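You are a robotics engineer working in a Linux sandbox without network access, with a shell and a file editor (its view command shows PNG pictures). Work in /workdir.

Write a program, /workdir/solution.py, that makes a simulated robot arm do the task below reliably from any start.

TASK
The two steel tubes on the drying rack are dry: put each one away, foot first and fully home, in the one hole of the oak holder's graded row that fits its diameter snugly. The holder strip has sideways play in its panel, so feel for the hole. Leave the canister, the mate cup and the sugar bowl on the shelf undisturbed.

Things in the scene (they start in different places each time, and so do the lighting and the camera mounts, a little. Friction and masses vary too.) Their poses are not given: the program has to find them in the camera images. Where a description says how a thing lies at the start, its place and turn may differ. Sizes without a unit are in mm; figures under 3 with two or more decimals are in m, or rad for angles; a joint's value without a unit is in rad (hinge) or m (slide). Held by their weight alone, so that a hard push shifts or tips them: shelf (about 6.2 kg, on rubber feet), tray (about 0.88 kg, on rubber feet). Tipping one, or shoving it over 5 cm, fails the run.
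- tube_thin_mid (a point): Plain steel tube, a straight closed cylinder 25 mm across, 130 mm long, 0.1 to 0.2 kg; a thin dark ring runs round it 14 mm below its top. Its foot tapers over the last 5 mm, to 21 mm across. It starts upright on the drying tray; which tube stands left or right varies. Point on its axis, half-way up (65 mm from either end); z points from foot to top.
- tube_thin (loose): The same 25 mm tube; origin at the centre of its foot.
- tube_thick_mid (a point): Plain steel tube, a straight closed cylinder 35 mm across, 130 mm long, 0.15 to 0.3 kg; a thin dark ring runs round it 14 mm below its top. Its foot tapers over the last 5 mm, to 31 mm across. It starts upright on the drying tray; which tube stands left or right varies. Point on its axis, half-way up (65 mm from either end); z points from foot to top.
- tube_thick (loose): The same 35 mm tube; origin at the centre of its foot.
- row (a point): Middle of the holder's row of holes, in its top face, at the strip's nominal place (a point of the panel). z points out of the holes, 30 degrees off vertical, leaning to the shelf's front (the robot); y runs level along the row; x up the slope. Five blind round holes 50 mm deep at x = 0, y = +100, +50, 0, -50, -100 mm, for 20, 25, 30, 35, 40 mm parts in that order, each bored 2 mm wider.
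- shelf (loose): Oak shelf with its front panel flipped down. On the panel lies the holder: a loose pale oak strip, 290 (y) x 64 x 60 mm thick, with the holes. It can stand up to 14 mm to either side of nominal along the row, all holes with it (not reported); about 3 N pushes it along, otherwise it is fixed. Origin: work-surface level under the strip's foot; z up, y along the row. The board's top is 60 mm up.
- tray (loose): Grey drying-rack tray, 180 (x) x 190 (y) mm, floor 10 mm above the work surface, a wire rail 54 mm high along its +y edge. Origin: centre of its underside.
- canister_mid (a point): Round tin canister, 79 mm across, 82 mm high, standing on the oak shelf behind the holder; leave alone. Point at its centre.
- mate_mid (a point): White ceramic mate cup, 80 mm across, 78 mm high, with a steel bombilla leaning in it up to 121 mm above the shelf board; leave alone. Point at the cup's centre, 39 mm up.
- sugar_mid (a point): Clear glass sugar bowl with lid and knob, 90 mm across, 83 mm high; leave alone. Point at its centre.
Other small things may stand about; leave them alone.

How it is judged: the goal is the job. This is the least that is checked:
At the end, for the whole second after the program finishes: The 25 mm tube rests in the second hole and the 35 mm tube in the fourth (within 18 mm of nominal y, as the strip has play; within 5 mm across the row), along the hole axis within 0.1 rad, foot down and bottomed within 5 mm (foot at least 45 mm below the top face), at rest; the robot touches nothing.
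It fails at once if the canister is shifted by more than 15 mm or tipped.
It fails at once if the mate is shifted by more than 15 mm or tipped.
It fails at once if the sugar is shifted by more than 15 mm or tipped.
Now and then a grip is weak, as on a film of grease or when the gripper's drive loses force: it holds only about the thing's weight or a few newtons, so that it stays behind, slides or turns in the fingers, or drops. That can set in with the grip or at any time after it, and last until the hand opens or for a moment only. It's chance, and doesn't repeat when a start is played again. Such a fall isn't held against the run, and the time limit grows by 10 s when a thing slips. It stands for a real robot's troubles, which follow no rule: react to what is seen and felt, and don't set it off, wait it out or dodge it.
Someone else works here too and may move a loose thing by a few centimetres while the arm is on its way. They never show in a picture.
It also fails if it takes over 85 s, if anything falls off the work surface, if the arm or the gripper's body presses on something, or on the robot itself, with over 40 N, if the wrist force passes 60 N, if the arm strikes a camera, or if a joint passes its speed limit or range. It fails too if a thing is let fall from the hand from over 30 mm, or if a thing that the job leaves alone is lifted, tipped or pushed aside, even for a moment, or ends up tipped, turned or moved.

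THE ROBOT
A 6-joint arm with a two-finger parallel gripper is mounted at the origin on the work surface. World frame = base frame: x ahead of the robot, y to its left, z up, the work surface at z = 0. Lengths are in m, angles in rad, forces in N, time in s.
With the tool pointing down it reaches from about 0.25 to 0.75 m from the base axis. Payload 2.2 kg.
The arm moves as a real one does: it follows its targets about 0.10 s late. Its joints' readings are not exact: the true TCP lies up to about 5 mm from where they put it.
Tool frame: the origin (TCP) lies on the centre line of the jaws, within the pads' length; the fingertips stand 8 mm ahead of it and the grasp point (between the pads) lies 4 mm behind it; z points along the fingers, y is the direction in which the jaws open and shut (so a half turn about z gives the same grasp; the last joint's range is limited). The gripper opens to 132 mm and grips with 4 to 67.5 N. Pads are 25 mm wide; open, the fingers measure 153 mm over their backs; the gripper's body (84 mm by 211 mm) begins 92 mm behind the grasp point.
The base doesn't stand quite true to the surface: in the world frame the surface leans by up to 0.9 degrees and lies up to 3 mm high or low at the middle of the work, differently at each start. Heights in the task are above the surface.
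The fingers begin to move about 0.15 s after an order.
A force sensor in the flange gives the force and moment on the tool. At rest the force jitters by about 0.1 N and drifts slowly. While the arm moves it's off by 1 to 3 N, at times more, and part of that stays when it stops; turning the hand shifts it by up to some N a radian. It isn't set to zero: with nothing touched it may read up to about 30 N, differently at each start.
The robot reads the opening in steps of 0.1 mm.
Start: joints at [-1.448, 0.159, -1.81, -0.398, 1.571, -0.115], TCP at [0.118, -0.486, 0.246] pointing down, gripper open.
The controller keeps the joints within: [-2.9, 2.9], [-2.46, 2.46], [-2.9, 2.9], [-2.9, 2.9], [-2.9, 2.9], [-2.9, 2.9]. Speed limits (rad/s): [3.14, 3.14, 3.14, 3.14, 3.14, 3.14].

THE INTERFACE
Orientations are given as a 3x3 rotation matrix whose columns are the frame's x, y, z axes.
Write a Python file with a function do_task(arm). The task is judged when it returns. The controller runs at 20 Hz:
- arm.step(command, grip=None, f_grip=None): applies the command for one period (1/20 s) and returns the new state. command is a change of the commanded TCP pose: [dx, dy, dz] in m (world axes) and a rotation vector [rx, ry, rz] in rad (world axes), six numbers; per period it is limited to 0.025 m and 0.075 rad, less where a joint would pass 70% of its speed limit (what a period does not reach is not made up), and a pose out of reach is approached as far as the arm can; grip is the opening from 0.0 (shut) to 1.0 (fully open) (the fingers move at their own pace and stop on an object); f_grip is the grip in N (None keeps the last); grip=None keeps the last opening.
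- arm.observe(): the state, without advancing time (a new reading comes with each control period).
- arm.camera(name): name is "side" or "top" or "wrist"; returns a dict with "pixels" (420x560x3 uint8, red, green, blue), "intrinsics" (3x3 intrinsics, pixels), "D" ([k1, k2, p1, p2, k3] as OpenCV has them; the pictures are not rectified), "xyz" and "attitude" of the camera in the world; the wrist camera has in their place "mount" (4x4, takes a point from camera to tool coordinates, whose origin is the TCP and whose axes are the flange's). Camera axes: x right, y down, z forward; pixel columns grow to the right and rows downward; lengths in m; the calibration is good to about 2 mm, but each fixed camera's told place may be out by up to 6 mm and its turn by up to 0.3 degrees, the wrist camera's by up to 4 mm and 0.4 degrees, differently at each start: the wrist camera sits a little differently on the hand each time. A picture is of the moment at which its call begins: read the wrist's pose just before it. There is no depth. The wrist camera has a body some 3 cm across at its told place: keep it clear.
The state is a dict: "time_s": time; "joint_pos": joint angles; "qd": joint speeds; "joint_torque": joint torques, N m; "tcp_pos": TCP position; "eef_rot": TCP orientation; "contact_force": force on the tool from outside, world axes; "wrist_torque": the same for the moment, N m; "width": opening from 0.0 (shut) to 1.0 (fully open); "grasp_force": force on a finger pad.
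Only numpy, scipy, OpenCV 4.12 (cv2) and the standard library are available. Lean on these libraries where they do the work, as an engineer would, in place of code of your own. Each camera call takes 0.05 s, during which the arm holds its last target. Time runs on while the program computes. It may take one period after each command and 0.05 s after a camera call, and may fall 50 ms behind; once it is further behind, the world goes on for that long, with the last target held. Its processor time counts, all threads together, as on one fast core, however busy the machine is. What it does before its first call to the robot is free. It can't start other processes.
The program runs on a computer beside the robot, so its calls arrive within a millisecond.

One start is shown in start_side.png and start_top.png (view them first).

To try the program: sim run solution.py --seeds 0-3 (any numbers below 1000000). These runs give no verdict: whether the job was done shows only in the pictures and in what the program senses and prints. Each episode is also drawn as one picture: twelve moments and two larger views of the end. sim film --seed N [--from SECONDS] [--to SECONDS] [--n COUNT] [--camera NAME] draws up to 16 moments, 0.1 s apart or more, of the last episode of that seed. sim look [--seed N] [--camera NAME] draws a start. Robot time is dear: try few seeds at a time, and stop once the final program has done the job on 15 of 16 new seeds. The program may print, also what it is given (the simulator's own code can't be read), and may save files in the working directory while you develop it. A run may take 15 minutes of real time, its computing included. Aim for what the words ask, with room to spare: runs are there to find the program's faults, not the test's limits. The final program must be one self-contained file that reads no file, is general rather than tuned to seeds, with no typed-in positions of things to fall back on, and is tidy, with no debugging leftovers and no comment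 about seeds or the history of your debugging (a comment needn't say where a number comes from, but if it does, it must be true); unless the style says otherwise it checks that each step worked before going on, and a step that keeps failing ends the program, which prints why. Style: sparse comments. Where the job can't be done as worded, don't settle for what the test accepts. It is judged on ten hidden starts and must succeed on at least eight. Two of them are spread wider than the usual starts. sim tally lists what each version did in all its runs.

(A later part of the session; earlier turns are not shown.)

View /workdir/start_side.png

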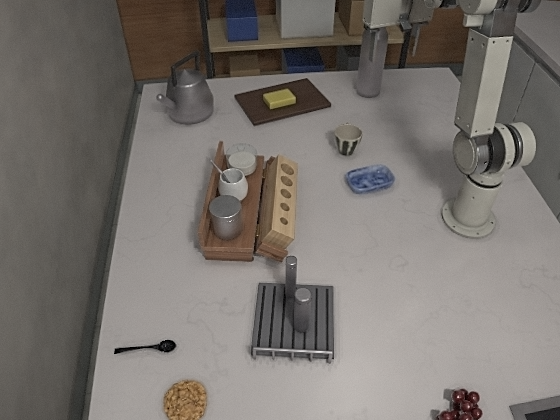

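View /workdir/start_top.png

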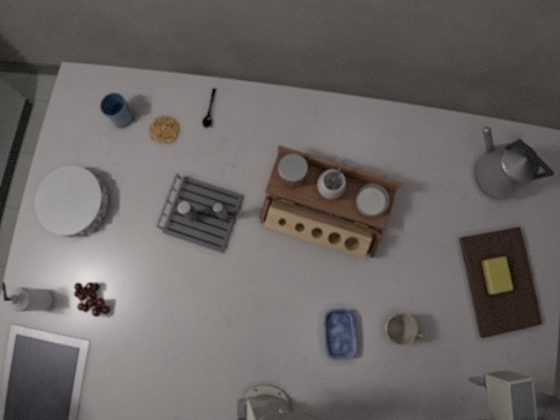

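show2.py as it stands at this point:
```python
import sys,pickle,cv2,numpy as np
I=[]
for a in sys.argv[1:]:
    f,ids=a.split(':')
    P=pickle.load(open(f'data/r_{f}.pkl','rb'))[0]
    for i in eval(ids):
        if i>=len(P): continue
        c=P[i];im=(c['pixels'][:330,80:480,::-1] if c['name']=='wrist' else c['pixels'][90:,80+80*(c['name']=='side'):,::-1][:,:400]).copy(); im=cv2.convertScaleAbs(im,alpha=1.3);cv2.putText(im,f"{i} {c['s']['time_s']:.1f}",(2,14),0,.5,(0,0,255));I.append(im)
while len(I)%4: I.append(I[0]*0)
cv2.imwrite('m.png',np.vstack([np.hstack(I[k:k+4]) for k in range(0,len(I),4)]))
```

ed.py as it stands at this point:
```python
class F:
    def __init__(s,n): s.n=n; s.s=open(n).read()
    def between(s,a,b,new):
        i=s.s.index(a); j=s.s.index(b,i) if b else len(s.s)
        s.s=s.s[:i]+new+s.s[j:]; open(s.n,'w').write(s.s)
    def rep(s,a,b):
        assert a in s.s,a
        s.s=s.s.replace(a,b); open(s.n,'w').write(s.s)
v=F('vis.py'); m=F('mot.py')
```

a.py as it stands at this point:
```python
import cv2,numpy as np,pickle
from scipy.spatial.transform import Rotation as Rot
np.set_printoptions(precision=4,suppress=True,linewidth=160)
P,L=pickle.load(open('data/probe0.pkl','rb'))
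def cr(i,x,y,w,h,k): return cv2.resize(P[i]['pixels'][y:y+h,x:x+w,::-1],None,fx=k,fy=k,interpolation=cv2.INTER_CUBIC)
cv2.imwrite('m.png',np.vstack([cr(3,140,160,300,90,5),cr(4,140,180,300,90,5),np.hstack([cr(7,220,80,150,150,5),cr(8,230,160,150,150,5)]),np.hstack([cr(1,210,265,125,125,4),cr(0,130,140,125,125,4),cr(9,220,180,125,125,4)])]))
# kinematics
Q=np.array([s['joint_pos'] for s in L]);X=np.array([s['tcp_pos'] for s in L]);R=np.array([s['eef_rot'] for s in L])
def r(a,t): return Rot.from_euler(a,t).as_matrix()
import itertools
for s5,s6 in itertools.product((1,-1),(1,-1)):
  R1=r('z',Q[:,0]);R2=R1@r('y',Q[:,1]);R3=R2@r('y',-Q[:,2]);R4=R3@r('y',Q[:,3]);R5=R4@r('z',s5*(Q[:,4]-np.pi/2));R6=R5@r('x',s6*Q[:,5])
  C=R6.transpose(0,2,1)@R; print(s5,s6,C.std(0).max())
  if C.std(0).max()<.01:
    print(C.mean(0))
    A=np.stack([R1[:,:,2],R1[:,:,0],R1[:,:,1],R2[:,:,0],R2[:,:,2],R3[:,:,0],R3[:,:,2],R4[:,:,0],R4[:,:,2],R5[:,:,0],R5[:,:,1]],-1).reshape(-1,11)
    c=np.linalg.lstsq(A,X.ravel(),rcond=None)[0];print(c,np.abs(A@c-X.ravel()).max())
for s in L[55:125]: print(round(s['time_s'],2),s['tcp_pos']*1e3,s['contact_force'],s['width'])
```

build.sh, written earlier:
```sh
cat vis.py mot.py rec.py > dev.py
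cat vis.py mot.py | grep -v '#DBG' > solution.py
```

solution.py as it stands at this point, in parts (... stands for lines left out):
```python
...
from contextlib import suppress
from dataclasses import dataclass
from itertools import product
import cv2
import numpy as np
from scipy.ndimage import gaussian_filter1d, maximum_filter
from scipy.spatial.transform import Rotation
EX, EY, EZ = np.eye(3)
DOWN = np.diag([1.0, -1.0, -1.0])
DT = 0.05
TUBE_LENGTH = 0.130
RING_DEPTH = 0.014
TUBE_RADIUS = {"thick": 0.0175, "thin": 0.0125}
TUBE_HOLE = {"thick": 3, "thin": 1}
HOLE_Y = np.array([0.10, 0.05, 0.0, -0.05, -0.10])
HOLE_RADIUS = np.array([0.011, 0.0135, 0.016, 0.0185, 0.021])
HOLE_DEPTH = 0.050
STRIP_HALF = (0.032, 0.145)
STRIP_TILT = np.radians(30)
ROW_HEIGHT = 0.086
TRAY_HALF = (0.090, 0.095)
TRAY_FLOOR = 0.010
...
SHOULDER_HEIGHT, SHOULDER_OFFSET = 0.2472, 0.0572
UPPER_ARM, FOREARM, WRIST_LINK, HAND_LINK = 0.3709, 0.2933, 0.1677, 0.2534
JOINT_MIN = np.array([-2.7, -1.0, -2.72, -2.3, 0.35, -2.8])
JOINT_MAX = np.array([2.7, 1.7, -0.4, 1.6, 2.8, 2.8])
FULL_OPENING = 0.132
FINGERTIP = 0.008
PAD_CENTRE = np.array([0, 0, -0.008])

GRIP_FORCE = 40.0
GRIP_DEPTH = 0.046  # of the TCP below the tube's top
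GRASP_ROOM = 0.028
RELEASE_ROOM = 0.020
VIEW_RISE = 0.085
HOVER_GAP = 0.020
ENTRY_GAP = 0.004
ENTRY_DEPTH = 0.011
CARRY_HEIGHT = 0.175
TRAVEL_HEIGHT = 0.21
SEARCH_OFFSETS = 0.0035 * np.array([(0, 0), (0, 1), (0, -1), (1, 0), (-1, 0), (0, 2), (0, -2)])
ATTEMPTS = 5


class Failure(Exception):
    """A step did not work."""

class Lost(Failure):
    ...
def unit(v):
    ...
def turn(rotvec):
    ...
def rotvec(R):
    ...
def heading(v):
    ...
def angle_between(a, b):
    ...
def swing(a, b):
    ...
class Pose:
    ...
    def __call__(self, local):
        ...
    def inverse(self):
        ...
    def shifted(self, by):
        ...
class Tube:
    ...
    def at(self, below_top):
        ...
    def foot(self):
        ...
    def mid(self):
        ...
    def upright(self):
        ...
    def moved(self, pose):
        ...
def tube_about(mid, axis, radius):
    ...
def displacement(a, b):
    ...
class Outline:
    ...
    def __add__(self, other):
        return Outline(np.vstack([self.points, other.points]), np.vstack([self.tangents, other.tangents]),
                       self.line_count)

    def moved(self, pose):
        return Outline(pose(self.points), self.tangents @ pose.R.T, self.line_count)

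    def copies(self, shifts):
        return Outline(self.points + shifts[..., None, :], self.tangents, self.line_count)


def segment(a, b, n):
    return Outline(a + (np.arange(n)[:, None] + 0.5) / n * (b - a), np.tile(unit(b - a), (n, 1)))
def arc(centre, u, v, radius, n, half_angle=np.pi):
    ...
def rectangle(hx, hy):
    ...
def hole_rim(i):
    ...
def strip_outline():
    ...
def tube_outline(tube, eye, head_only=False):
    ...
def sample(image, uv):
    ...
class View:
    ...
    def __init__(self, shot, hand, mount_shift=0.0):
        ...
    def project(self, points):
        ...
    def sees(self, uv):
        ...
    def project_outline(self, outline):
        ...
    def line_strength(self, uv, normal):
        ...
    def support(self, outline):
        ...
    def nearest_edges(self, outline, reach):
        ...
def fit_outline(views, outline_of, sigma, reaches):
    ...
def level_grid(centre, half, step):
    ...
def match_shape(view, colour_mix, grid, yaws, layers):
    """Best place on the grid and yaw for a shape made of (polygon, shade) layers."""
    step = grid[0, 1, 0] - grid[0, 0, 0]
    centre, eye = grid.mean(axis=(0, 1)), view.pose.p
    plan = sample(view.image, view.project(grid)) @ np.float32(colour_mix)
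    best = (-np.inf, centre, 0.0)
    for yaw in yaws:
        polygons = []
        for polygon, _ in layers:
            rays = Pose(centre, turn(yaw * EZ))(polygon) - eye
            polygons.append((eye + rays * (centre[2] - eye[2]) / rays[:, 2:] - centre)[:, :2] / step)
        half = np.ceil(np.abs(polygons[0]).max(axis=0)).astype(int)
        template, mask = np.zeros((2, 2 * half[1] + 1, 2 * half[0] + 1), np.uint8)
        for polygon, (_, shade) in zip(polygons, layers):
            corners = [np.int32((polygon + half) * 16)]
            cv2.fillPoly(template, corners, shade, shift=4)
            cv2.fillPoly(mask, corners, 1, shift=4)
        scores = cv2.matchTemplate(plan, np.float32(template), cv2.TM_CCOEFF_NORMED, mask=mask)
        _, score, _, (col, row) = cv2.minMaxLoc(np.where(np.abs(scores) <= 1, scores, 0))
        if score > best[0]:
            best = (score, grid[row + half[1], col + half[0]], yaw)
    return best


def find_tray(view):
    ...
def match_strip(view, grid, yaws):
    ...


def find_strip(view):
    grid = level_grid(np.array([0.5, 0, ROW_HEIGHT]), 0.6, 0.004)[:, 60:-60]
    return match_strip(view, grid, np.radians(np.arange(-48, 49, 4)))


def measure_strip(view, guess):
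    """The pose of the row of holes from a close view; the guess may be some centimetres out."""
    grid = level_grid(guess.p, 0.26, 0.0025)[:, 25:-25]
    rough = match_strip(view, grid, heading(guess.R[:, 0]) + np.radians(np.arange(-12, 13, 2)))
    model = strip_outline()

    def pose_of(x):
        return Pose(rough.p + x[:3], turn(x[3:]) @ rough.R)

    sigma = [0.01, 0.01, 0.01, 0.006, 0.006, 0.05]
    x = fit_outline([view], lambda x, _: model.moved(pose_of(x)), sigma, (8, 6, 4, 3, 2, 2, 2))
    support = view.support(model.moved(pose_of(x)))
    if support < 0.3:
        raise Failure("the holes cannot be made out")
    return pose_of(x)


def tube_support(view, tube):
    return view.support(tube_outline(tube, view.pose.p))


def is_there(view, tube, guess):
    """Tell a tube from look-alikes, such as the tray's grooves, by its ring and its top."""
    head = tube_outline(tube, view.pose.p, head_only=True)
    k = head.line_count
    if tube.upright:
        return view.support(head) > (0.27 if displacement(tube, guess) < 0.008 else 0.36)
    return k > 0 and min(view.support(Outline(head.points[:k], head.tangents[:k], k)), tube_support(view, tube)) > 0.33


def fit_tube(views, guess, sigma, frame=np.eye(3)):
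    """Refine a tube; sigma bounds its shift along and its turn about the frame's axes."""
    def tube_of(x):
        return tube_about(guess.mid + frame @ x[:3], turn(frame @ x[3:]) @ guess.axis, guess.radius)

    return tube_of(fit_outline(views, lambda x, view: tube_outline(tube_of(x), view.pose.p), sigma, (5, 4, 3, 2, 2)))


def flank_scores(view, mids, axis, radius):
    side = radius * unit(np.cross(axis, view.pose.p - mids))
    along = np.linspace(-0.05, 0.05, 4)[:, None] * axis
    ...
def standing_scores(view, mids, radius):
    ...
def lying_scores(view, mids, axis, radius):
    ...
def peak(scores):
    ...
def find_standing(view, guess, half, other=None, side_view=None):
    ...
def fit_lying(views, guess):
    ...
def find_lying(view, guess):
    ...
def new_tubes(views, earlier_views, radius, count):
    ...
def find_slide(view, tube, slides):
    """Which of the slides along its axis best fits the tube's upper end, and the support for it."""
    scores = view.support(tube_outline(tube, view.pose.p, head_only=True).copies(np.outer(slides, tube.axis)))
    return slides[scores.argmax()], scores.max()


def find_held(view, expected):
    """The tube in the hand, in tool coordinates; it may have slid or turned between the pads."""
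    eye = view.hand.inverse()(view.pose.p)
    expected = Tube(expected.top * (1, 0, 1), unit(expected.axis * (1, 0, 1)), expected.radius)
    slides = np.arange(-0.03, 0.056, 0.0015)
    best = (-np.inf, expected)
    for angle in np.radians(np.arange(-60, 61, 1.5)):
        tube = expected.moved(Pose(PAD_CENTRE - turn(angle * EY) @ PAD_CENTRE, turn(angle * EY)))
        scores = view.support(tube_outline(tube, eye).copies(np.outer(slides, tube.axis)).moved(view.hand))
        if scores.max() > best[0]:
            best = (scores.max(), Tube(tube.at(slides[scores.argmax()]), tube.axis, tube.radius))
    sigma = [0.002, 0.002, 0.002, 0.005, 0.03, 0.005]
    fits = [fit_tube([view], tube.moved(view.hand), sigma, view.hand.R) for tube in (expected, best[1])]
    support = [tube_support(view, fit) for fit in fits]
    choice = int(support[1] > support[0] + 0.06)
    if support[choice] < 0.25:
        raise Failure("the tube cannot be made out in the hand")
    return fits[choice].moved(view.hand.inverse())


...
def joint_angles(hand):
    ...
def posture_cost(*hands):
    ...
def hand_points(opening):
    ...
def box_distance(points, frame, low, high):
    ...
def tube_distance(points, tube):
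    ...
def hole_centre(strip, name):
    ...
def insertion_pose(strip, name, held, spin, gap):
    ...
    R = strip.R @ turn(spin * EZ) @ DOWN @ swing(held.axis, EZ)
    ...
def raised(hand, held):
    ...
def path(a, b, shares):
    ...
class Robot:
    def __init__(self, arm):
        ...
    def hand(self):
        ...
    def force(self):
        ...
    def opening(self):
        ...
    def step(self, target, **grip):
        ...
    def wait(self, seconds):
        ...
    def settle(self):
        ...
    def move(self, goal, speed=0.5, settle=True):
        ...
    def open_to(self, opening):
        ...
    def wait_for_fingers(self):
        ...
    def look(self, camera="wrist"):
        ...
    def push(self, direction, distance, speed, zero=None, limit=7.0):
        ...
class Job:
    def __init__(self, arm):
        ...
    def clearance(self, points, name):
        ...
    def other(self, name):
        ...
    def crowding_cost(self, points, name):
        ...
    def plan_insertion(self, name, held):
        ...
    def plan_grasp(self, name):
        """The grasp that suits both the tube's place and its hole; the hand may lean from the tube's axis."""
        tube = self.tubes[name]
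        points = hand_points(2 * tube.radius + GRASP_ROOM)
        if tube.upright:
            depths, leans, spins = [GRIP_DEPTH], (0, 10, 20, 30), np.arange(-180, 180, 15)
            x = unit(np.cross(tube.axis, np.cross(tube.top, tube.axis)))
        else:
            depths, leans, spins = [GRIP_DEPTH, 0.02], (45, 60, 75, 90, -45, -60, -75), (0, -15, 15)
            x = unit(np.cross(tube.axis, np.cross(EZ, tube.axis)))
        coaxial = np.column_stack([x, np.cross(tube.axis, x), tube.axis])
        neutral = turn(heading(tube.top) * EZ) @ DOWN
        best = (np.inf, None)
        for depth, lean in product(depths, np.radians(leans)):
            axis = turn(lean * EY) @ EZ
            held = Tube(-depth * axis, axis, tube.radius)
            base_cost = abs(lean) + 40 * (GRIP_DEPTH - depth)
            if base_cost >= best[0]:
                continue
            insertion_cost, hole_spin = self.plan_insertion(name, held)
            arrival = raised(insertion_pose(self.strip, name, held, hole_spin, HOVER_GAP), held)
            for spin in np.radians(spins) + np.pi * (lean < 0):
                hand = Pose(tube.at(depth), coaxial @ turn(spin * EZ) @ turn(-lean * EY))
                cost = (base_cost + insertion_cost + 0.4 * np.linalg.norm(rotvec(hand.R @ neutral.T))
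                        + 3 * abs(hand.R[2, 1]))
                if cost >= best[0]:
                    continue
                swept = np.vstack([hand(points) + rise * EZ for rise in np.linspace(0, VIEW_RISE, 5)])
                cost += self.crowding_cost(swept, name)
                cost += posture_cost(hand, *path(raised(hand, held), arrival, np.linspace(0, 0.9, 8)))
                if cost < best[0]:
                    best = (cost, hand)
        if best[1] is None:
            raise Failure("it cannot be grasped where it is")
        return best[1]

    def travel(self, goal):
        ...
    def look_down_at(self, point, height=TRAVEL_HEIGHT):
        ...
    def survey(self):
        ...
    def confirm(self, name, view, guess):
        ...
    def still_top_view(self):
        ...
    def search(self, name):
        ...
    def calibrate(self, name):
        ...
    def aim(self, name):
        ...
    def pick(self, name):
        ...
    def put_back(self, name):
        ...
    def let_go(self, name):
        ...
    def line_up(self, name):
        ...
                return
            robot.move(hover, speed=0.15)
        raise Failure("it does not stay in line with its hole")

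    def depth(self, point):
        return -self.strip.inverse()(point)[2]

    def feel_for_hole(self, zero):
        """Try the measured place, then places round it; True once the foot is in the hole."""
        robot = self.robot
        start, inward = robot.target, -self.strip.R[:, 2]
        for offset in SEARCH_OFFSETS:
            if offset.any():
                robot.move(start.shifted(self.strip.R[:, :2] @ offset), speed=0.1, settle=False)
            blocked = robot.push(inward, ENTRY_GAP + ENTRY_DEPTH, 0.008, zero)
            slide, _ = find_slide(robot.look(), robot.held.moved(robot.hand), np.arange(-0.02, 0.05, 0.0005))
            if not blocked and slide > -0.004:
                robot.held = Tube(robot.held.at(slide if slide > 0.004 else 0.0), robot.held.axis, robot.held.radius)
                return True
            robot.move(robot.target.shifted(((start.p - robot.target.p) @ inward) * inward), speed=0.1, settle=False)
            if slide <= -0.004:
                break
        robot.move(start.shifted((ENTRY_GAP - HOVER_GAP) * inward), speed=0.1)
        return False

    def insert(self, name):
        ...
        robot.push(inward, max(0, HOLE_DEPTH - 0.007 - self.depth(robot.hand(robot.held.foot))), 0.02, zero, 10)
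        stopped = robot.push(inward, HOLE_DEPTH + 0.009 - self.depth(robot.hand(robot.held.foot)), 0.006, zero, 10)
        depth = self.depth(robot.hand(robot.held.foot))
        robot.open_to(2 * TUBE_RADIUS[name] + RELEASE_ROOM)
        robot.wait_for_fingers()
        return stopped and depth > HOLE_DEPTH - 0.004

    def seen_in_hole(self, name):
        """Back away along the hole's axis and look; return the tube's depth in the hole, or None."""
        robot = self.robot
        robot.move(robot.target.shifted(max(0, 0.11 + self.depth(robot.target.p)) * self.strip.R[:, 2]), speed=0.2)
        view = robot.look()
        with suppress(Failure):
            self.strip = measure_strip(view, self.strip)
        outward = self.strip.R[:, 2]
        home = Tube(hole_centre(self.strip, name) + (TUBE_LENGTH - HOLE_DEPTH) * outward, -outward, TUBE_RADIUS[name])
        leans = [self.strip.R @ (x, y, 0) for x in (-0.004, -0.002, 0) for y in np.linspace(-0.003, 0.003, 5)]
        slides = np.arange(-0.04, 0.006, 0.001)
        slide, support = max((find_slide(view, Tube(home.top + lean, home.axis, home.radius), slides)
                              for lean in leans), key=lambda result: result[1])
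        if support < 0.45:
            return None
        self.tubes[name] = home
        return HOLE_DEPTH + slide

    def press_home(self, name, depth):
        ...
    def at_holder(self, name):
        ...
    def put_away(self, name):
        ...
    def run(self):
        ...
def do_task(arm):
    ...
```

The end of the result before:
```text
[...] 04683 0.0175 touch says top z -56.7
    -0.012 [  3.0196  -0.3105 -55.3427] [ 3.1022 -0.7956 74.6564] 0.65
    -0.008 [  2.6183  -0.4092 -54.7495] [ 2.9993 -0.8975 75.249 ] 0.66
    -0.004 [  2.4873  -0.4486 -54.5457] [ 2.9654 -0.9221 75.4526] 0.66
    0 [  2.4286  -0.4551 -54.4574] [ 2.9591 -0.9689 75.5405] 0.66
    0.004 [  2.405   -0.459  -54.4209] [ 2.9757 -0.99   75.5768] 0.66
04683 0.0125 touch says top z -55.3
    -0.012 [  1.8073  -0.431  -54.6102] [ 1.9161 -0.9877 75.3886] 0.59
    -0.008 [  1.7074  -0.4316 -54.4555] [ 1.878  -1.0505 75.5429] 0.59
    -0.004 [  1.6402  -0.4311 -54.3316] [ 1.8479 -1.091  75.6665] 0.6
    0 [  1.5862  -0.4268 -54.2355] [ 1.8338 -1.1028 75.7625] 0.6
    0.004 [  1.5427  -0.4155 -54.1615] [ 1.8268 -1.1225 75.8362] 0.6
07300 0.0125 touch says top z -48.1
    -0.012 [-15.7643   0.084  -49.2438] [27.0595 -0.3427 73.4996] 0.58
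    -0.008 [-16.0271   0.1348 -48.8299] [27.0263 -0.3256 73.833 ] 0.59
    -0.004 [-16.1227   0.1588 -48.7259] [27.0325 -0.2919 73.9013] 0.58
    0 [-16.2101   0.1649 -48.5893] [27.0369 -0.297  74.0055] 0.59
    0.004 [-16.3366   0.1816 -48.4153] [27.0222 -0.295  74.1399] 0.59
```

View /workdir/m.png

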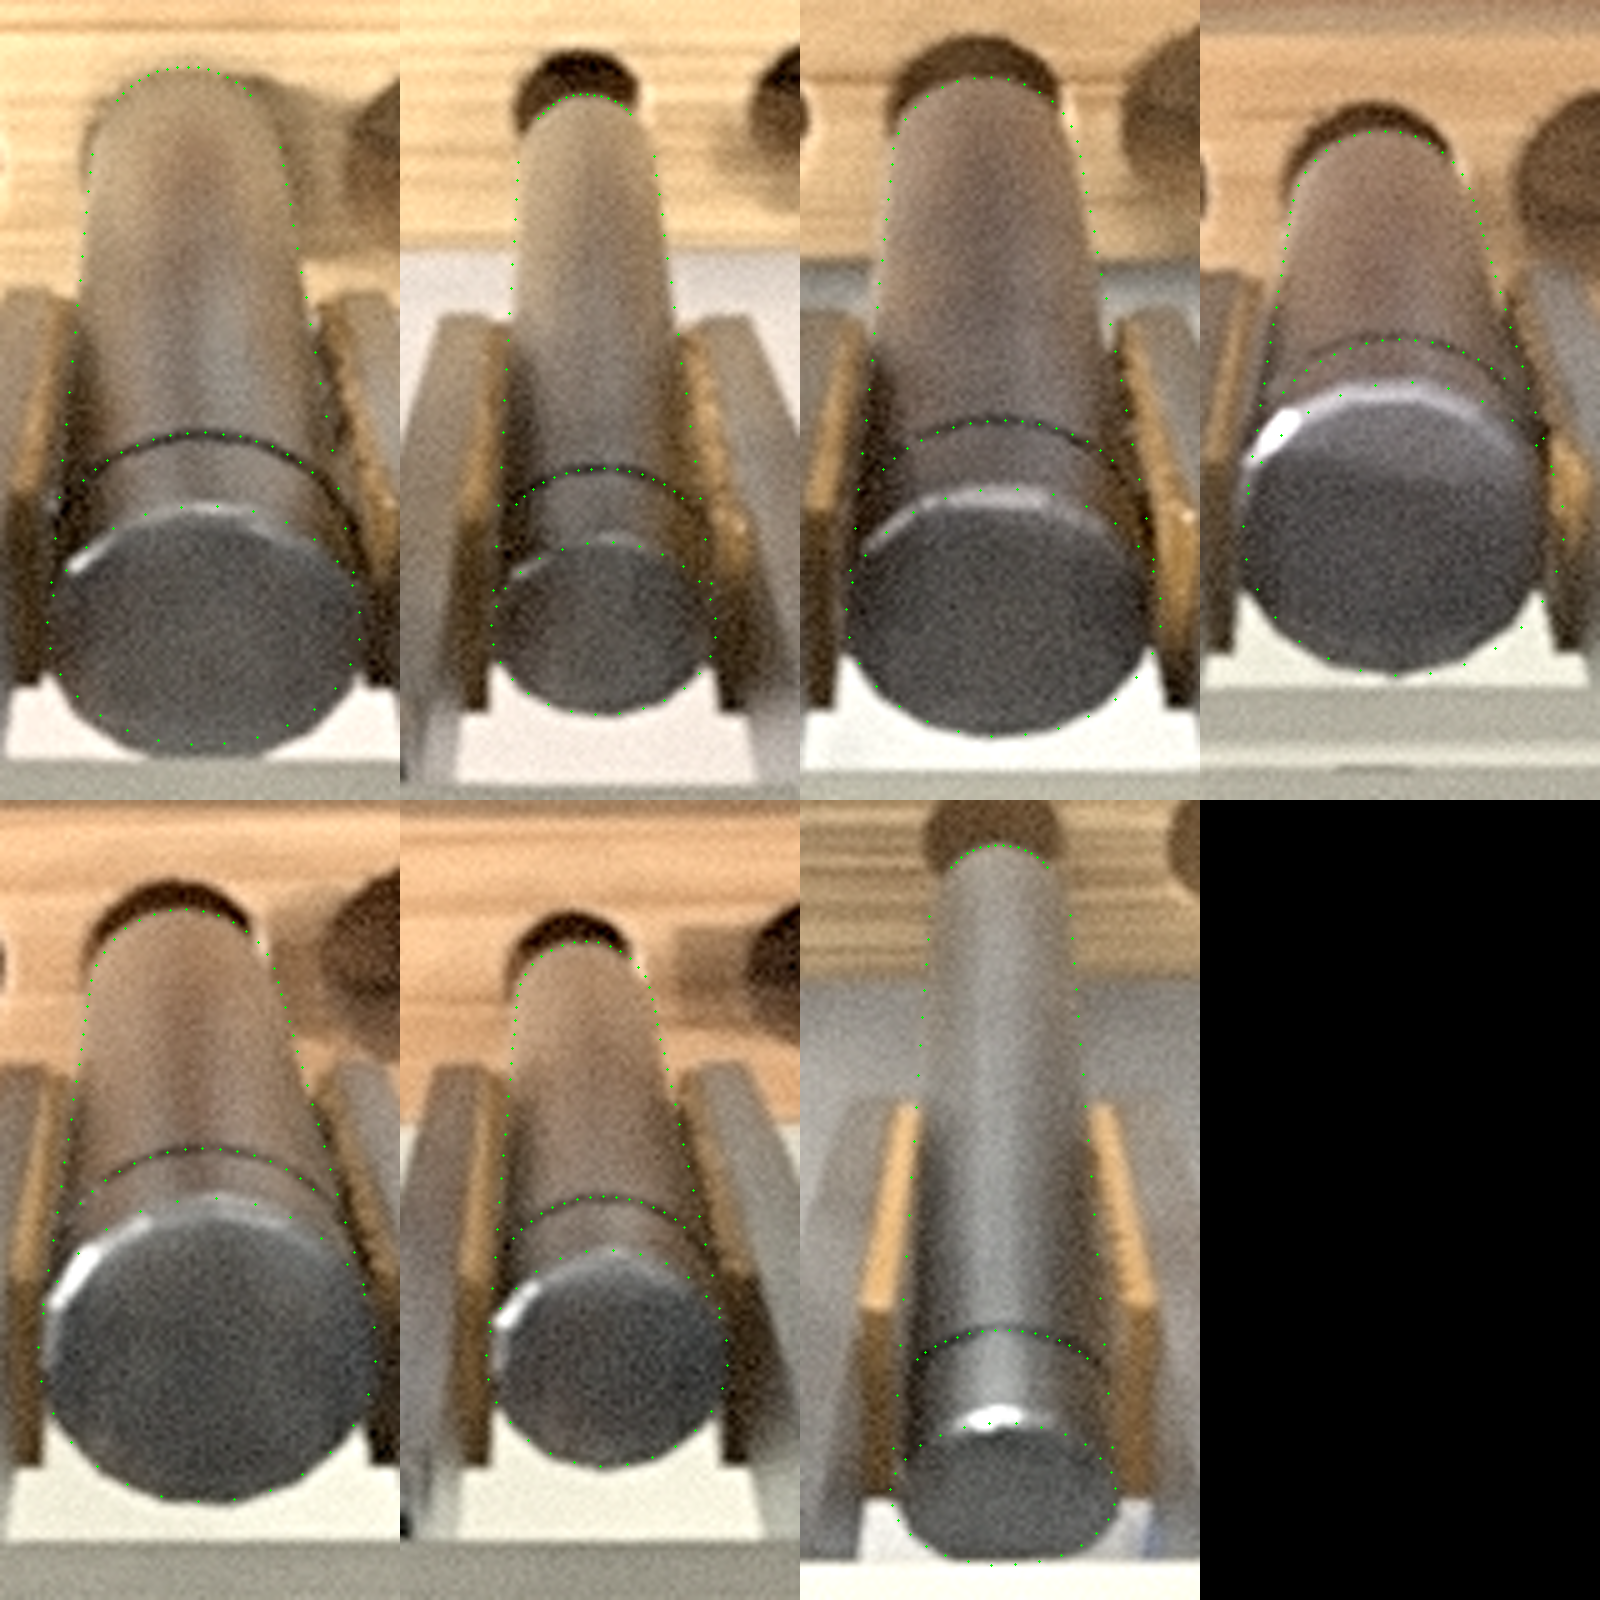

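```bash
cd /workdir; python3 -c "
import pickle,numpy as np
np.set_printoptions(precision=2,suppress=True,linewidth=160,threshold=100000)
G=np.array(pickle.load(open(f'data/r_e2.pkl','rb'))[2]);G[:,1]*=1e3;print(G[-45::2]);print(G[(G[:,0]>36.7)&(G[:,0]<37.5)])
G=np.array(pickle.load(open(f'data/r_e4.pkl','rb'))[2]);G[:,1]*=1e3;print(G[-80::5])"; python3 show2.py 'e4:range(21,31)' 'e2:28,29'
```

View /workdir/m.png

```text
[[75.44  4.58  5.13 -1.53 -0.54 34.34]
 [75.54  4.38  5.21 -1.71 -0.24 34.34]
 [75.64  4.19  5.55 -1.78 -0.51 34.34]
 [75.74  4.02  5.5  -1.89 -0.45 34.34]
 [75.84  3.84  5.39 -1.51 -0.14 34.34]
 [75.94  3.65  5.48 -1.05  0.05 34.34]
 [76.04  3.48  5.53 -1.16  0.25 34.34]
 [76.14  3.3   5.72 -1.21  0.07 34.34]
 [76.24  3.13  5.56 -0.94 -0.29 34.34]
 [76.34  2.96  5.47 -1.13 -0.48 34.34]
 [76.44  2.78  5.55 -0.87 -0.51 34.34]
 [76.54  2.6   5.22 -0.87 -0.49 34.34]
 [76.64  2.41  5.26 -0.81 -0.41 34.34]
 [76.74  2.22  5.17 -0.91 -0.68 34.34]
 [76.84  2.03  5.21 -1.   -0.96 34.34]
 [76.94  1.84  5.21 -0.76 -0.86 34.34]
 [77.04  1.44  5.1  -0.64 -0.91 34.34]
 [77.14  1.24  5.08 -0.81 -0.64 34.34]
 [77.24  0.85  4.97 -0.49 -0.75 34.34]
 [77.34  0.45  4.96 -0.45 -0.75 34.34]
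 [77.44  0.15 12.86 -3.22 -1.16 40.  ]
 [77.54  0.29 14.39 -3.97 -0.78 40.  ]
 [77.64  0.46 14.1  -3.9  -0.86 40.  ]]
[[36.72  4.6   0.39  0.73 -0.58 39.96]
 [36.77  4.2   0.17  0.39 -0.79 39.96]
 [36.82  3.8   0.14  0.76 -0.76 39.96]
 [36.87  3.4  -0.37  0.86 -0.83 39.96]
 [36.92  3.    0.13  0.78 -0.62 39.96]
 [36.97  2.6   0.49  0.5  -0.91 39.96]
 [37.02  2.2   0.51  0.84 -0.66 39.96]
 [37.07  1.8   3.38 -0.64 -1.1  39.96]
 [37.12  1.4   7.87 -2.68 -1.78 39.96]
 [37.17  1.42 10.79 -4.18 -1.83 39.96]
 [37.22  1.49 11.97 -4.89 -1.92 39.96]
 [37.27  1.59 11.17 -4.52 -1.79 39.96]
 [37.32  1.68 11.29 -4.61 -1.84 39.96]
 [37.37  1.76 11.38 -4.48 -1.8  39.96]]
[[81.09  5.    1.4  -1.57 -1.1  39.42]
 [81.34  3.    0.06 -0.41 -1.15 39.38]
 [81.59  1.    0.77 -1.03 -1.73 39.36]
 [81.79 20.83  1.13 -1.43 -1.59 39.35]
 [82.09 15.83  0.92 -1.4  -2.88 39.34]
 [82.34 10.83  0.97 -1.27 -2.19 39.35]
 [82.59  5.83  0.42 -0.71 -2.38 39.35]
 [82.84  0.83  0.71 -1.   -2.72 39.35]
 [83.04 15.87  0.25 -0.45 -2.16 39.36]
 [83.29 14.37 -0.11 -0.24 -1.83 39.37]
 [83.54 12.87  0.49 -0.74 -1.49 39.37]
 [83.79 11.37  0.31 -0.65 -2.2  39.38]
 [84.04  9.87  0.81 -1.13 -2.16 39.38]
 [84.29  8.37  0.83 -1.04 -0.68 39.39]
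 [84.54  6.87  0.4  -0.66 -1.01 39.39]
 [84.79  5.37  0.79 -0.98 -0.49 39.39]]
```

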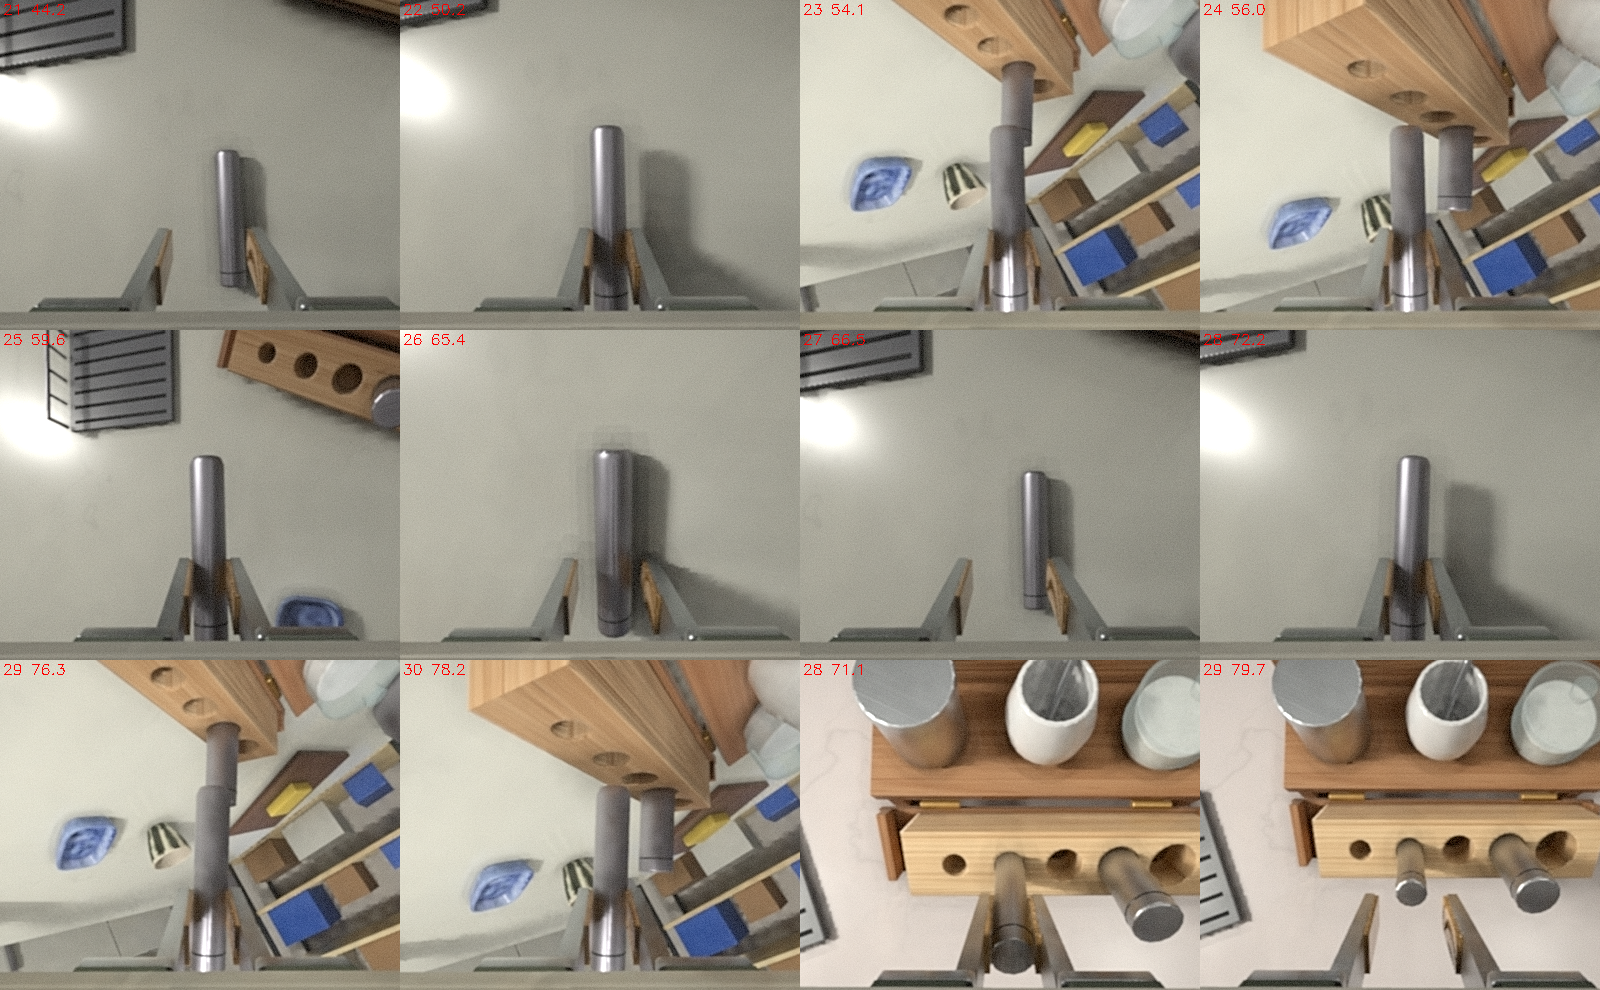

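```bash
cd /workdir; python3 - <<'E'
from ed import *
v.between("def measure_strip","def tube_support",'''def fit_strip(view, rough):
    def pose_of(x):
        return Pose(rough.p + x[:3], turn(x[3:]) @ rough.R)

    model, sigma = strip_outline(), [0.01, 0.01, 0.01, 0.005, 0.005, 0.05]
    pose = pose_of(fit_outline([view], lambda x, _: model.moved(pose_of(x)), sigma, (8, 6, 4, 3, 2, 2, 2)))
    return view.support(model.moved(pose)), pose


def measure_strip(view, guess):
    """The pose of the row of holes from a close view; the guess may be some centimetres out."""
    starts = [guess]
    with suppress(Failure):
        yaws = heading(guess.R[:, 0]) + np.radians(np.arange(-12, 13, 3))
        starts.append(match_strip(view, level_grid(guess.p, 0.26, 0.0025)[:, 25:-25], yaws))
    support, pose = max((fit_strip(view, start) for start in starts), key=lambda fit: fit[0])
    print('strip',pose.p,round(support,2)) #DBG
    if support < 0.3:
        raise Failure("the holes cannot be made out")
    return pose


''')
v.rep('''        template, mask = np.zeros''','''        if np.any(2 * half[::-1] >= plan.shape):
            continue
        template, mask = np.zeros''')
v.rep('''    def copies(self''','''    def lines(self):
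        k = self.line_count
        return Outline(self.points[..., :k, :], self.tangents[:k], k)

    def copies(self''')
v.between("    k = head.line_count","def fit_tube",'''    print('tube',tube.top,tube.axis,round(tube_support(view,tube),2),'head',round(view.support(head),2)) #DBG
    if tube.upright:
        return view.support(head) > (0.22 if displacement(tube, guess) < 0.01 else 0.35)
    return head.line_count > 0 and min(view.support(head.lines()), tube_support(view, tube)) > 0.33


''')
v.rep('''    scores = view.support(tube_outline(tube, view.pose.p, head_only=True).copies(np.outer(slides, tube.axis)))
''','''    heads = tube_outline(tube, view.pose.p, head_only=True).copies(np.outer(slides, tube.axis))
    scores = view.support(heads)
    if heads.line_count:
        scores = (scores + view.support(heads.lines())) / 2
''')
v.rep('''.moved(view.hand))
        if scores.max() > best[0]:''','''.moved(view.hand))
        scores -= 0.2 * abs(angle)
        if scores.max() > best[0]:''')
v.rep("sigma = [0.002, 0.002, 0.002, 0.005, 0.03, 0.005]","sigma = [0.004, 0.003, 0.006, 0.005, 0.03, 0.005]")
v.rep("sigma, (5, 4, 3, 2, 2)))","sigma, (6, 5, 4, 3, 2, 2)))")
v.rep("GRIP_DEPTH = 0.046","GRIP_DEPTH = 0.042")
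v.rep("ENTRY_DEPTH = 0.011","ENTRY_DEPTH = 0.012")
v.rep("0.0035 * np.array([(0, 0), (0, 1), (0, -1), (1, 0), (-1, 0), (0, 2), (0, -2)])","0.003 * np.array([(0, 0), (-1, 0), (1, 0), (0, 1), (0, -1), (-2, 0), (2, 0), (0, 2), (0, -2)])")
m.between("    def feel_for_hole","    def seen_in_hole",'''    def foot_depth(self):
        return self.depth(self.robot.hand(self.robot.held.foot))

    def feel_for_hole(self, zero):
        """Try the measured place, then places round it; True once the foot is in the hole."""
        robot = self.robot
        start, outward = robot.target, self.strip.R[:, 2]
        stroke = ENTRY_GAP + ENTRY_DEPTH
        for offset in SEARCH_OFFSETS:
            if offset.any():
                robot.move(start.shifted(self.strip.R[:, :2] @ offset), speed=0.15, settle=False)
            blocked = robot.push(-outward, stroke, 0.008, zero)
            print('entry',blocked,round(self.foot_depth(),4),(robot.target.p-start.p)@self.strip.R,robot.state['time_s']) #DBG
            if not blocked:
                # In a weak grip a tube that misses the hole slides back instead of stopping the hand.
                slide, _ = find_slide(robot.look(), robot.held.moved(robot.hand), np.arange(-0.02, 0.05, 0.0005))
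                print('slide',round(slide,4),round(_,2)) #DBG
                if abs(slide) > 0.003:
                    robot.held = Tube(robot.held.at(slide), robot.held.axis, robot.held.radius)
                return slide > -0.004
            start = start.shifted(((robot.hand.p - start.p) @ outward + 0.0025) * outward)
            robot.move(robot.target.shifted(0.003 * outward), speed=0.15, settle=False)
            stroke = 0.01
        return False

    def slide_home(self, zero):
        """Push the entered tube down its hole; return whether the bottom was felt."""
        robot, inward = self.robot, -self.strip.R[:, 2]
        robot.push(inward, max(0, HOLE_DEPTH - 0.007 - self.foot_depth()), 0.018, zero, limit=10)
        stopped = robot.push(inward, max(0, HOLE_DEPTH + 0.009 - self.foot_depth()), 0.006, zero, limit=10)
        print('depth',stopped,round(self.foot_depth(),4),robot.state['time_s']) #DBG
        return stopped and self.foot_depth() > HOLE_DEPTH - 0.004

    def insert(self, name):
        """Carry the tube to its hole, slide it in and let go; return whether the bottom was felt."""
        robot = self.robot
        hover = insertion_pose(self.strip, name, robot.held, self.plan_insertion(name, robot.held)[1], HOVER_GAP)
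        robot.move(raised(robot.target, robot.held), speed=0.25, settle=False)
        robot.move(raised(hover, robot.held), speed=0.35)
        for _ in range(2):
            self.line_up(name)
            zero = robot.force
            if self.feel_for_hole(zero):
                bottomed = self.slide_home(zero)
                if self.foot_depth() > HOLE_DEPTH / 2:
                    robot.open_to(2 * TUBE_RADIUS[name] + RELEASE_ROOM)
                    robot.wait_for_fingers()
                    return bottomed
            robot.move(robot.target.shifted((self.foot_depth() + HOVER_GAP) * self.strip.R[:, 2]), speed=0.04)
        raise Failure("it does not enter its hole")

''')
m.rep("if support < 0.45:\n            return None","if support < 0.42:\n            return None")
m.rep("abs(lean) + 40 *","1.5 * abs(lean) + 40 *")
E
cat >> rec.py <<'E'
        print('weak',[(round(s['time_s'],1),round(s['grasp_force'],1)) for a,s in zip(r.L,r.L[1:]) if abs(a['grasp_force']-s['grasp_force'])>1.5 and abs(a['width']-s['width'])<.0005 ][:30])
E
echo "{}" > cfg.txt; sh build.sh; sim run dev.py --seeds 5-10
```

```text
seed 5: ran (49.63 s, 0.98 s of it while the program computed)
  peaks (forces smoothed over 0.04 s; joint_speed as a share of its limit): {'wrist_N': 12.35, 'joint_speed': 0.47}
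  printed:
    tray 0.7011275887489319
    standing [0.514 0.112 0.075] 1.14 2nd 0.67
    standing [0.458 0.184 0.075] 0.97 2nd 0.65
    tube [0.5115 0.1146 0.1398] [-0.0026  0.0031 -1.    ] 0.58 head 0.58
    tube [0.5116 0.1107 0.1411] [ 0.0006  0.0028 -1.    ] 0.51 head 0.49
    shift [-0.0028 -0.0029  0.    ]
    plan [0.01 0.04 0.   0.   0.  ] 7.7167
    tube [0.5086 0.1127 0.142 ] [-0.0006  0.0007 -1.    ] 0.51 head 0.51
    closed 0.0341 40.0 10.9667
    held [-0.0004 -0.0002 -0.0385] [-0.0007 -0.0006  0.0915] [0.63 0.63]
    strip [ 0.6399 -0.1945  0.0747] 0.57
    held [-0.0011 -0.0001 -0.0368] [-0.0022 -0.0004  0.0932] [0.7 0.7]
    strip [ 0.6396 -0.1944  0.0761] 0.75
    held [-0.0008 -0.0002 -0.0373] [-0.0011 -0.0007  0.0927] [0.68 0.68]
    entry False 0.011 [ 0.    -0.    -0.016] 21.1667
    slide 0.0 0.57
    depth True 0.0519 24.9167
    strip [ 0.6395 -0.1943  0.0762] 0.74
    in hole -0.002 0.68
    The thick tube is home.
    plan [0.01 0.04 0.   0.   0.  ] 27.0167
    tube [0.4538 0.1857 0.1381] [ 0.0014 -0.0028 -1.    ] 0.45 head 0.5
    closed 0.0241 40.0 32.3167
    held [ 0.0011 -0.0001 -0.0438] [ 0.0005 -0.0002  0.0862] [0.63 0.63]
    strip [ 0.6399 -0.1948  0.076 ] 0.52
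    held [ 0.0003 -0.0003 -0.042 ] [-0.0002 -0.0006  0.088 ] [0.74 0.74]
    strip [ 0.6398 -0.1945  0.0762] 0.6
    held [-0.     -0.0003 -0.0416] [ 0.0004 -0.0008  0.0884] [0.69 0.69]
    entry False 0.011 [ 0.     0.    -0.016] 42.5833
    slide 0.0 0.62
    depth True 0.0514 46.2333
    strip [ 0.64   -0.1944  0.0761] 0.62
    in hole -0.006 0.5
    The thin tube is home.
    data/r_85223.pkl
    weak []
seed 6: ran (51.31 s, 1.01 s of it while the program computed)
  peaks (forces smoothed over 0.04 s; joint_speed as a share of its limit): {'wrist_N': 13.49, 'joint_speed': 0.42}
  printed:
    tray 0.7569909691810608
    standing [0.516 0.256 0.075] 1.03 2nd 0.65
    standing [0.624 0.23  0.075] 1.02 2nd 0.69
    tube [0.5207 0.2579 0.1411] [-0.0045  0.0025 -1.    ] 0.6 head 0.61
    tube [0.5187 0.256  0.1412] [-0.0003  0.0008 -1.    ] 0.5 head 0.69
    shift [ 0.0006 -0.0026  0.    ]
    plan [0.   0.04 0.   0.   0.  ] 8.1833
    tube [0.5183 0.2586 0.1415] [-0.0025  0.0007 -1.    ] 0.49 head 0.7
    closed 0.034 39.9 11.4333
    held [ 0.001   0.0005 -0.0433] [-0.0005  0.0003  0.0867] [0.48 0.48]
    strip [ 0.5155 -0.2212  0.0858] 0.62
    held [ 0.0008  0.0005 -0.0428] [-0.0004  0.      0.0872] [0.61 0.61]
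    strip [ 0.5159 -0.2205  0.0853] 0.83
    held [ 0.0007  0.0005 -0.0427] [-0.0003 -0.0003  0.0873] [0.58 0.58]
    entry False 0.011 [ 0.    -0.    -0.016] 22.025
    slide 0.001 0.79
    depth True 0.0537 26.075
    strip [ 0.5158 -0.2206  0.0856] 0.82
    in hole -0.002 0.78
    The thick tube is home.
    plan [0.22 0.04 0.   0.   0.  ] 28.225
    tube [0.6208 0.23   0.1396] [-0.0007  0.0012 -1.    ] 0.49 head 0.59
    closed 0.024 40.0 33.825
    held [ 0.001   0.0004 -0.0434] [-0.0001  0.0002  0.0866] [0.54 0.55]
    strip [ 0.5166 -0.221   0.0859] 0.63
    held [ 0.0014  0.0003 -0.044 ] [-0.0007 -0.0001  0.086 ] [0.66 0.66]
    strip [ 0.5167 -0.2207  0.0861] 0.64
    held [ 0.0016  0.0002 -0.0445] [ 0.0004 -0.0002  0.0855] [0.6 0.6]
    entry False 0.011 [-0.     0.    -0.016] 43.9833
    slide 0.001 0.68
    depth True 0.0524 47.8333
    strip [ 0.5168 -0.2207  0.0859] 0.67
    in hole -0.009 0.69
    The thin tube is home.
    data/r_24868.pkl
    weak []
seed 7: ran (53.15 s, 1.1 s of it while the program computed)
  peaks (forces smoothed over 0.04 s; joint_speed as a share of its limit): {'wrist_N': 13.73, 'joint_speed': 0.43}
  printed:
    tray 0.7446125149726868
    standing [0.416 0.358 0.075] 1.3 2nd 0.58
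    standing [0.434 0.256 0.075] 1.12 2nd 0.68
    tube [0.4197 0.3576 0.1405] [-0.0004  0.0005 -1.    ] 0.51 head 0.51
    tube [0.4187 0.3575 0.1417] [ 0.0029  0.0026 -1.    ] 0.59 head 0.74
    shift [ 0.0009 -0.0006  0.    ]
    plan [0.   0.04 0.   0.   0.  ] 8.9083
    tube [0.4193 0.3589 0.1428] [ 0.0044  0.0021 -1.    ] 0.63 head 0.71
    closed 0.0341 40.0 12.1583
    held [ 0.0013  0.0001 -0.0439] [ 0.0017 -0.0001  0.0861] [0.65 0.65]
    strip [ 0.5218 -0.2481  0.0808] 0.63
    held [ 0.0006 -0.     -0.0426] [0.0006 0.0002 0.0874] [0.71 0.71]
    strip [ 0.5226 -0.2471  0.08  ] 0.8
    held [ 0.0008 -0.     -0.0429] [0.0014 0.     0.0871] [0.62 0.62]
    entry False 0.011 [ 0.    -0.    -0.016] 23.7417
    slide 0.0005 0.72
    depth True 0.0524 27.5417
    strip [ 0.5226 -0.2471  0.0802] 0.81
    in hole -0.005 0.72
    The thick tube is home.
    plan [0.05 0.04 0.   0.   0.  ] 29.6917
    tube [0.4358 0.2583 0.1425] [ 0.0035  0.0014 -1.    ] 0.57 head 0.62
    closed 0.0241 39.9 35.2917
    held [ 0.0008  0.0002 -0.042 ] [0.0009 0.0003 0.088 ] [0.64 0.64]
    strip [ 0.523  -0.2482  0.0806] 0.56
    held [ 0.0004  0.0002 -0.0413] [ 0.0002 -0.0001  0.0887] [0.7 0.7]
    strip [ 0.5236 -0.2475  0.0805] 0.65
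    held [ 0.0006  0.0001 -0.0417] [ 0.001  -0.0005  0.0883] [0.64 0.64]
    entry False 0.011 [ 0.    -0.    -0.016] 45.9833
    slide 0.0005 0.71
    depth True 0.0519 49.6833
    strip [ 0.5237 -0.2474  0.0804] 0.6
    in hole -0.006 0.7
    The thin tube is home.
    data/r_94037.pkl
    weak []
seed 8: ran (50.37 s, 1.17 s of it while the program computed)
  peaks (forces smoothed over 0.04 s; joint_speed as a share of its limit): {'wrist_N': 12.17, 'joint_speed': 0.42}
  printed:
    tray 0.6827799677848816
    standing [0.402 0.162 0.075] 1.07 2nd 0.83
    standing [0.468 0.112 0.075] 1.13 2nd 0.67
    tube [0.4033 0.1616 0.1385] [ 0.0013 -0.0009 -1.    ] 0.54 head 0.67
    tube [0.4018 0.1618 0.1391] [ 0.0019 -0.0012 -1.    ] 0.61 head 0.79
    shift [ 0.0012 -0.0009  0.    ]
    plan [0.01 0.04 0.   0.   0.  ] 8.1
    tube [0.4027 0.1632 0.1395] [ 0.0005 -0.002  -1.    ] 0.58 head 0.75
    closed 0.034 40.0 11.1
    held [ 0.0002 -0.0004 -0.041 ] [-0.0009 -0.0004  0.089 ] [0.61 0.61]
    strip [ 0.655  -0.2215  0.0814] 0.63
    held [ 0.0002 -0.0004 -0.0409] [-0.0023 -0.0001  0.0891] [0.7 0.7]
    strip [ 0.6551 -0.2206  0.081 ] 0.8
    held [ 0.0002 -0.0004 -0.0411] [-0.0012 -0.0004  0.0889] [0.71 0.71]
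    entry False 0.0111 [ 0.     0.    -0.016] 21.9667
    slide 0.001 0.78
    depth True 0.0526 25.8667
    strip [ 0.6552 -0.2212  0.0807] 0.78
    in hole -0.004 0.75
    The thick tube is home.
    plan [0.   0.04 0.   0.   0.  ] 28.0167
    tube [0.467  0.1117 0.1388] [ 0.0014 -0.002  -1.    ] 0.45 head 0.57
    closed 0.024 40.0 33.1667
    held [ 0.0006 -0.0003 -0.0431] [-0.0006 -0.0003  0.0869] [0.54 0.54]
    strip [ 0.6553 -0.2218  0.0812] 0.6
    held [-0.0001 -0.0005 -0.0417] [-0.0015  0.0001  0.0883] [0.7 0.7]
    strip [ 0.6553 -0.2212  0.0815] 0.66
    held [ 0.0004 -0.0005 -0.0427] [-0.0005 -0.0003  0.0873] [0.68 0.68]
    entry False 0.011 [ 0.     0.    -0.016] 43.2667
    slide 0.0 0.72
    depth True 0.0514 46.9167
    strip [ 0.6554 -0.2213  0.0815] 0.66
    in hole -0.004 0.71
    The thin tube is home.
    data/r_67402.pkl
    weak []
seed 9: ran (48.9 s, 1.0 s of it while the program computed)
  peaks (forces smoothed over 0.04 s; joint_speed as a share of its limit): {'wrist_N': 13.67, 'joint_speed': 0.45}
  printed:
    tray 0.6834236979484558
    standing [0.592 0.132 0.075] 0.79 2nd 0.66
    standing [0.508 0.144 0.075] 0.83 2nd 0.54
    tube [0.5899 0.1151 0.1401] [-0.0028  0.001  -1.    ] 0.62 head 0.67
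    tube [0.5882 0.1117 0.1396] [-0.0005 -0.0002 -1.    ] 0.49 head 0.65
    shift [-0.0012 -0.0032  0.    ]
    plan [0.   0.04 0.   0.   0.  ] 8.0083
    tube [0.5864 0.1145 0.1393] [-0.0007 -0.0001 -1.    ] 0.52 head 0.6
    closed 0.0342 40.0 11.3083
    held [-0.001   0.0001 -0.0401] [-0.0018 -0.0003  0.0899] [0.54 0.54]
    strip [ 0.5059 -0.2244  0.0818] 0.53
    held [-0.001  -0.0003 -0.0399] [-0.002  -0.0005  0.0901] [0.67 0.66]
    strip [ 0.5059 -0.2237  0.0817] 0.72
    held [-0.0011 -0.0003 -0.0397] [-0.0025 -0.0003  0.0903] [0.75 0.75]
    entry False 0.011 [-0.     0.    -0.016] 21.4833
    slide 0.0005 0.71
    depth True 0.0507 25.0333
    strip [ 0.5078 -0.2227  0.079 ] 0.68
    in hole -0.011 0.61
    The thick tube is home.
    plan [0.23 0.04 0.   0.   0.  ] 27.1333
    tube [0.5043 0.1475 0.1407] [ 0.0016 -0.0026 -1.    ] 0.52 head 0.7
    closed 0.024 40.0 32.3333
    held [ 0.0003  0.     -0.0413] [-0.0012  0.      0.0886] [0.53 0.53]
    strip [ 0.5068 -0.2245  0.082 ] 0.51
    held [ 0.0003 -0.0002 -0.0413] [-0.0016 -0.0003  0.0887] [0.71 0.71]
    strip [ 0.5065 -0.2241  0.0824] 0.54
    held [ 0.     -0.0001 -0.0409] [-0.0015 -0.0002  0.0891] [0.74 0.74]
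    entry False 0.011 [ 0.    -0.    -0.016] 42.45
    slide 0.0 0.64
    depth True 0.0498 45.85
    strip [ 0.5065 -0.2243  0.0826] 0.55
    in hole -0.005 0.6
    The thin tube is home.
    data/r_65835.pkl
    weak []
seed 10: ran (57.62 s, 0.97 s of it while the program computed)
  peaks (forces smoothed over 0.04 s; joint_speed as a share of its limit): {'wrist_N': 17.81, 'joint_speed': 0.43}
  printed:
    tray 0.6980264186859131
    standing [0.452 0.188 0.075] 0.95 2nd 0.82
    standing [0.544 0.17  0.075] 1.1 2nd 0.68
    tube [0.4513 0.1863 0.1387] [-0.0033  0.0015 -1.    ] 0.47 head 0.57
    tube [0.4501 0.1888 0.1382] [-0.0002 -0.0005 -1.    ] 0.61 head 0.77
    shift [0.0023 0.0015 0.    ]
    plan [0.   0.04 0.   0.   0.  ] 8.1167
    tube [0.4528 0.1882 0.138 ] [-0.0006 -0.0006 -1.    ] 0.64 head 0.81
    closed 0.0342 39.8 11.3667
    held [ 0.0087  0.0002 -0.032 ] [-0.0351  0.0002  0.0904] [0.29 0.77]
    Trouble with the thick tube at 13.2 s: it slipped out of the fingers.
    tube [0.4536 0.1872 0.137 ] [-0.0017  0.0003 -1.    ] 0.59 head 0.73
    plan [0.   0.04 0.   0.   0.  ] 15.0667
    tube [0.4534 0.187  0.1365] [-0.0019  0.0018 -1.    ] 0.62 head 0.8
    closed 0.0342 39.8 18.4667
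    held [ 0.0007  0.0008 -0.0436] [-0.0001  0.0007  0.0864] [0.6  0.66]
    strip [ 0.4913 -0.237   0.0777] 0.65
    held [ 0.0004  0.0006 -0.043 ] [-0.0008  0.0001  0.087 ] [0.74 0.74]
    strip [ 0.4907 -0.2374  0.0798] 0.82
    held [ 0.0005  0.0006 -0.0433] [-0.      0.0001  0.0867] [0.69 0.69]
    entry False 0.0111 [-0.    -0.    -0.016] 28.7417
    slide 0.0005 0.78
    depth True 0.0535 32.7417
    strip [ 0.4906 -0.2375  0.0802] 0.81
    in hole 0.0 0.77
    The thick tube is home.
    plan [0.34 0.04 0.17 0.   0.  ] 34.8917
    tube [0.545  0.1674 0.1383] [-0.0025 -0.     -1.    ] 0.53 head 0.61
    closed 0.0241 39.8 40.2917
    held [-0.0074  0.0008 -0.0418] [0.0137 0.0004 0.0865] [0.59 0.59]
    strip [ 0.4914 -0.2378  0.0806] 0.75
    held [-0.0076  0.0005 -0.0414] [ 0.0135 -0.0001  0.0869] [0.67 0.67]
    strip [ 0.4913 -0.2376  0.0808] 0.73
    held [-0.0076  0.0007 -0.0414] [ 0.0144 -0.0001  0.0867] [0.62 0.62]
    entry False 0.0111 [ 0.     0.    -0.016] 50.4417
    slide 0.0005 0.7
    depth True 0.052 54.1417
    strip [ 0.4914 -0.2376  0.0807] 0.73
    in hole -0.003 0.71
    The thin tube is home.
    data/r_81363.pkl
    weak [(11.5, 29.9), (11.6, 5.8)]
seed 5 drawn, picture: /workdir/pics/film_19_5.png
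seed 6 drawn, picture: /workdir/pics/film_19_6.png
seed 7 drawn, picture: /workdir/pics/film_19_7.png
seed 8 drawn, picture: /workdir/pics/film_19_8.png
seed 9 drawn, picture: /workdir/pics/film_19_9.png
seed 10 drawn, picture: /workdir/pics/film_19_10.png
6 run
```

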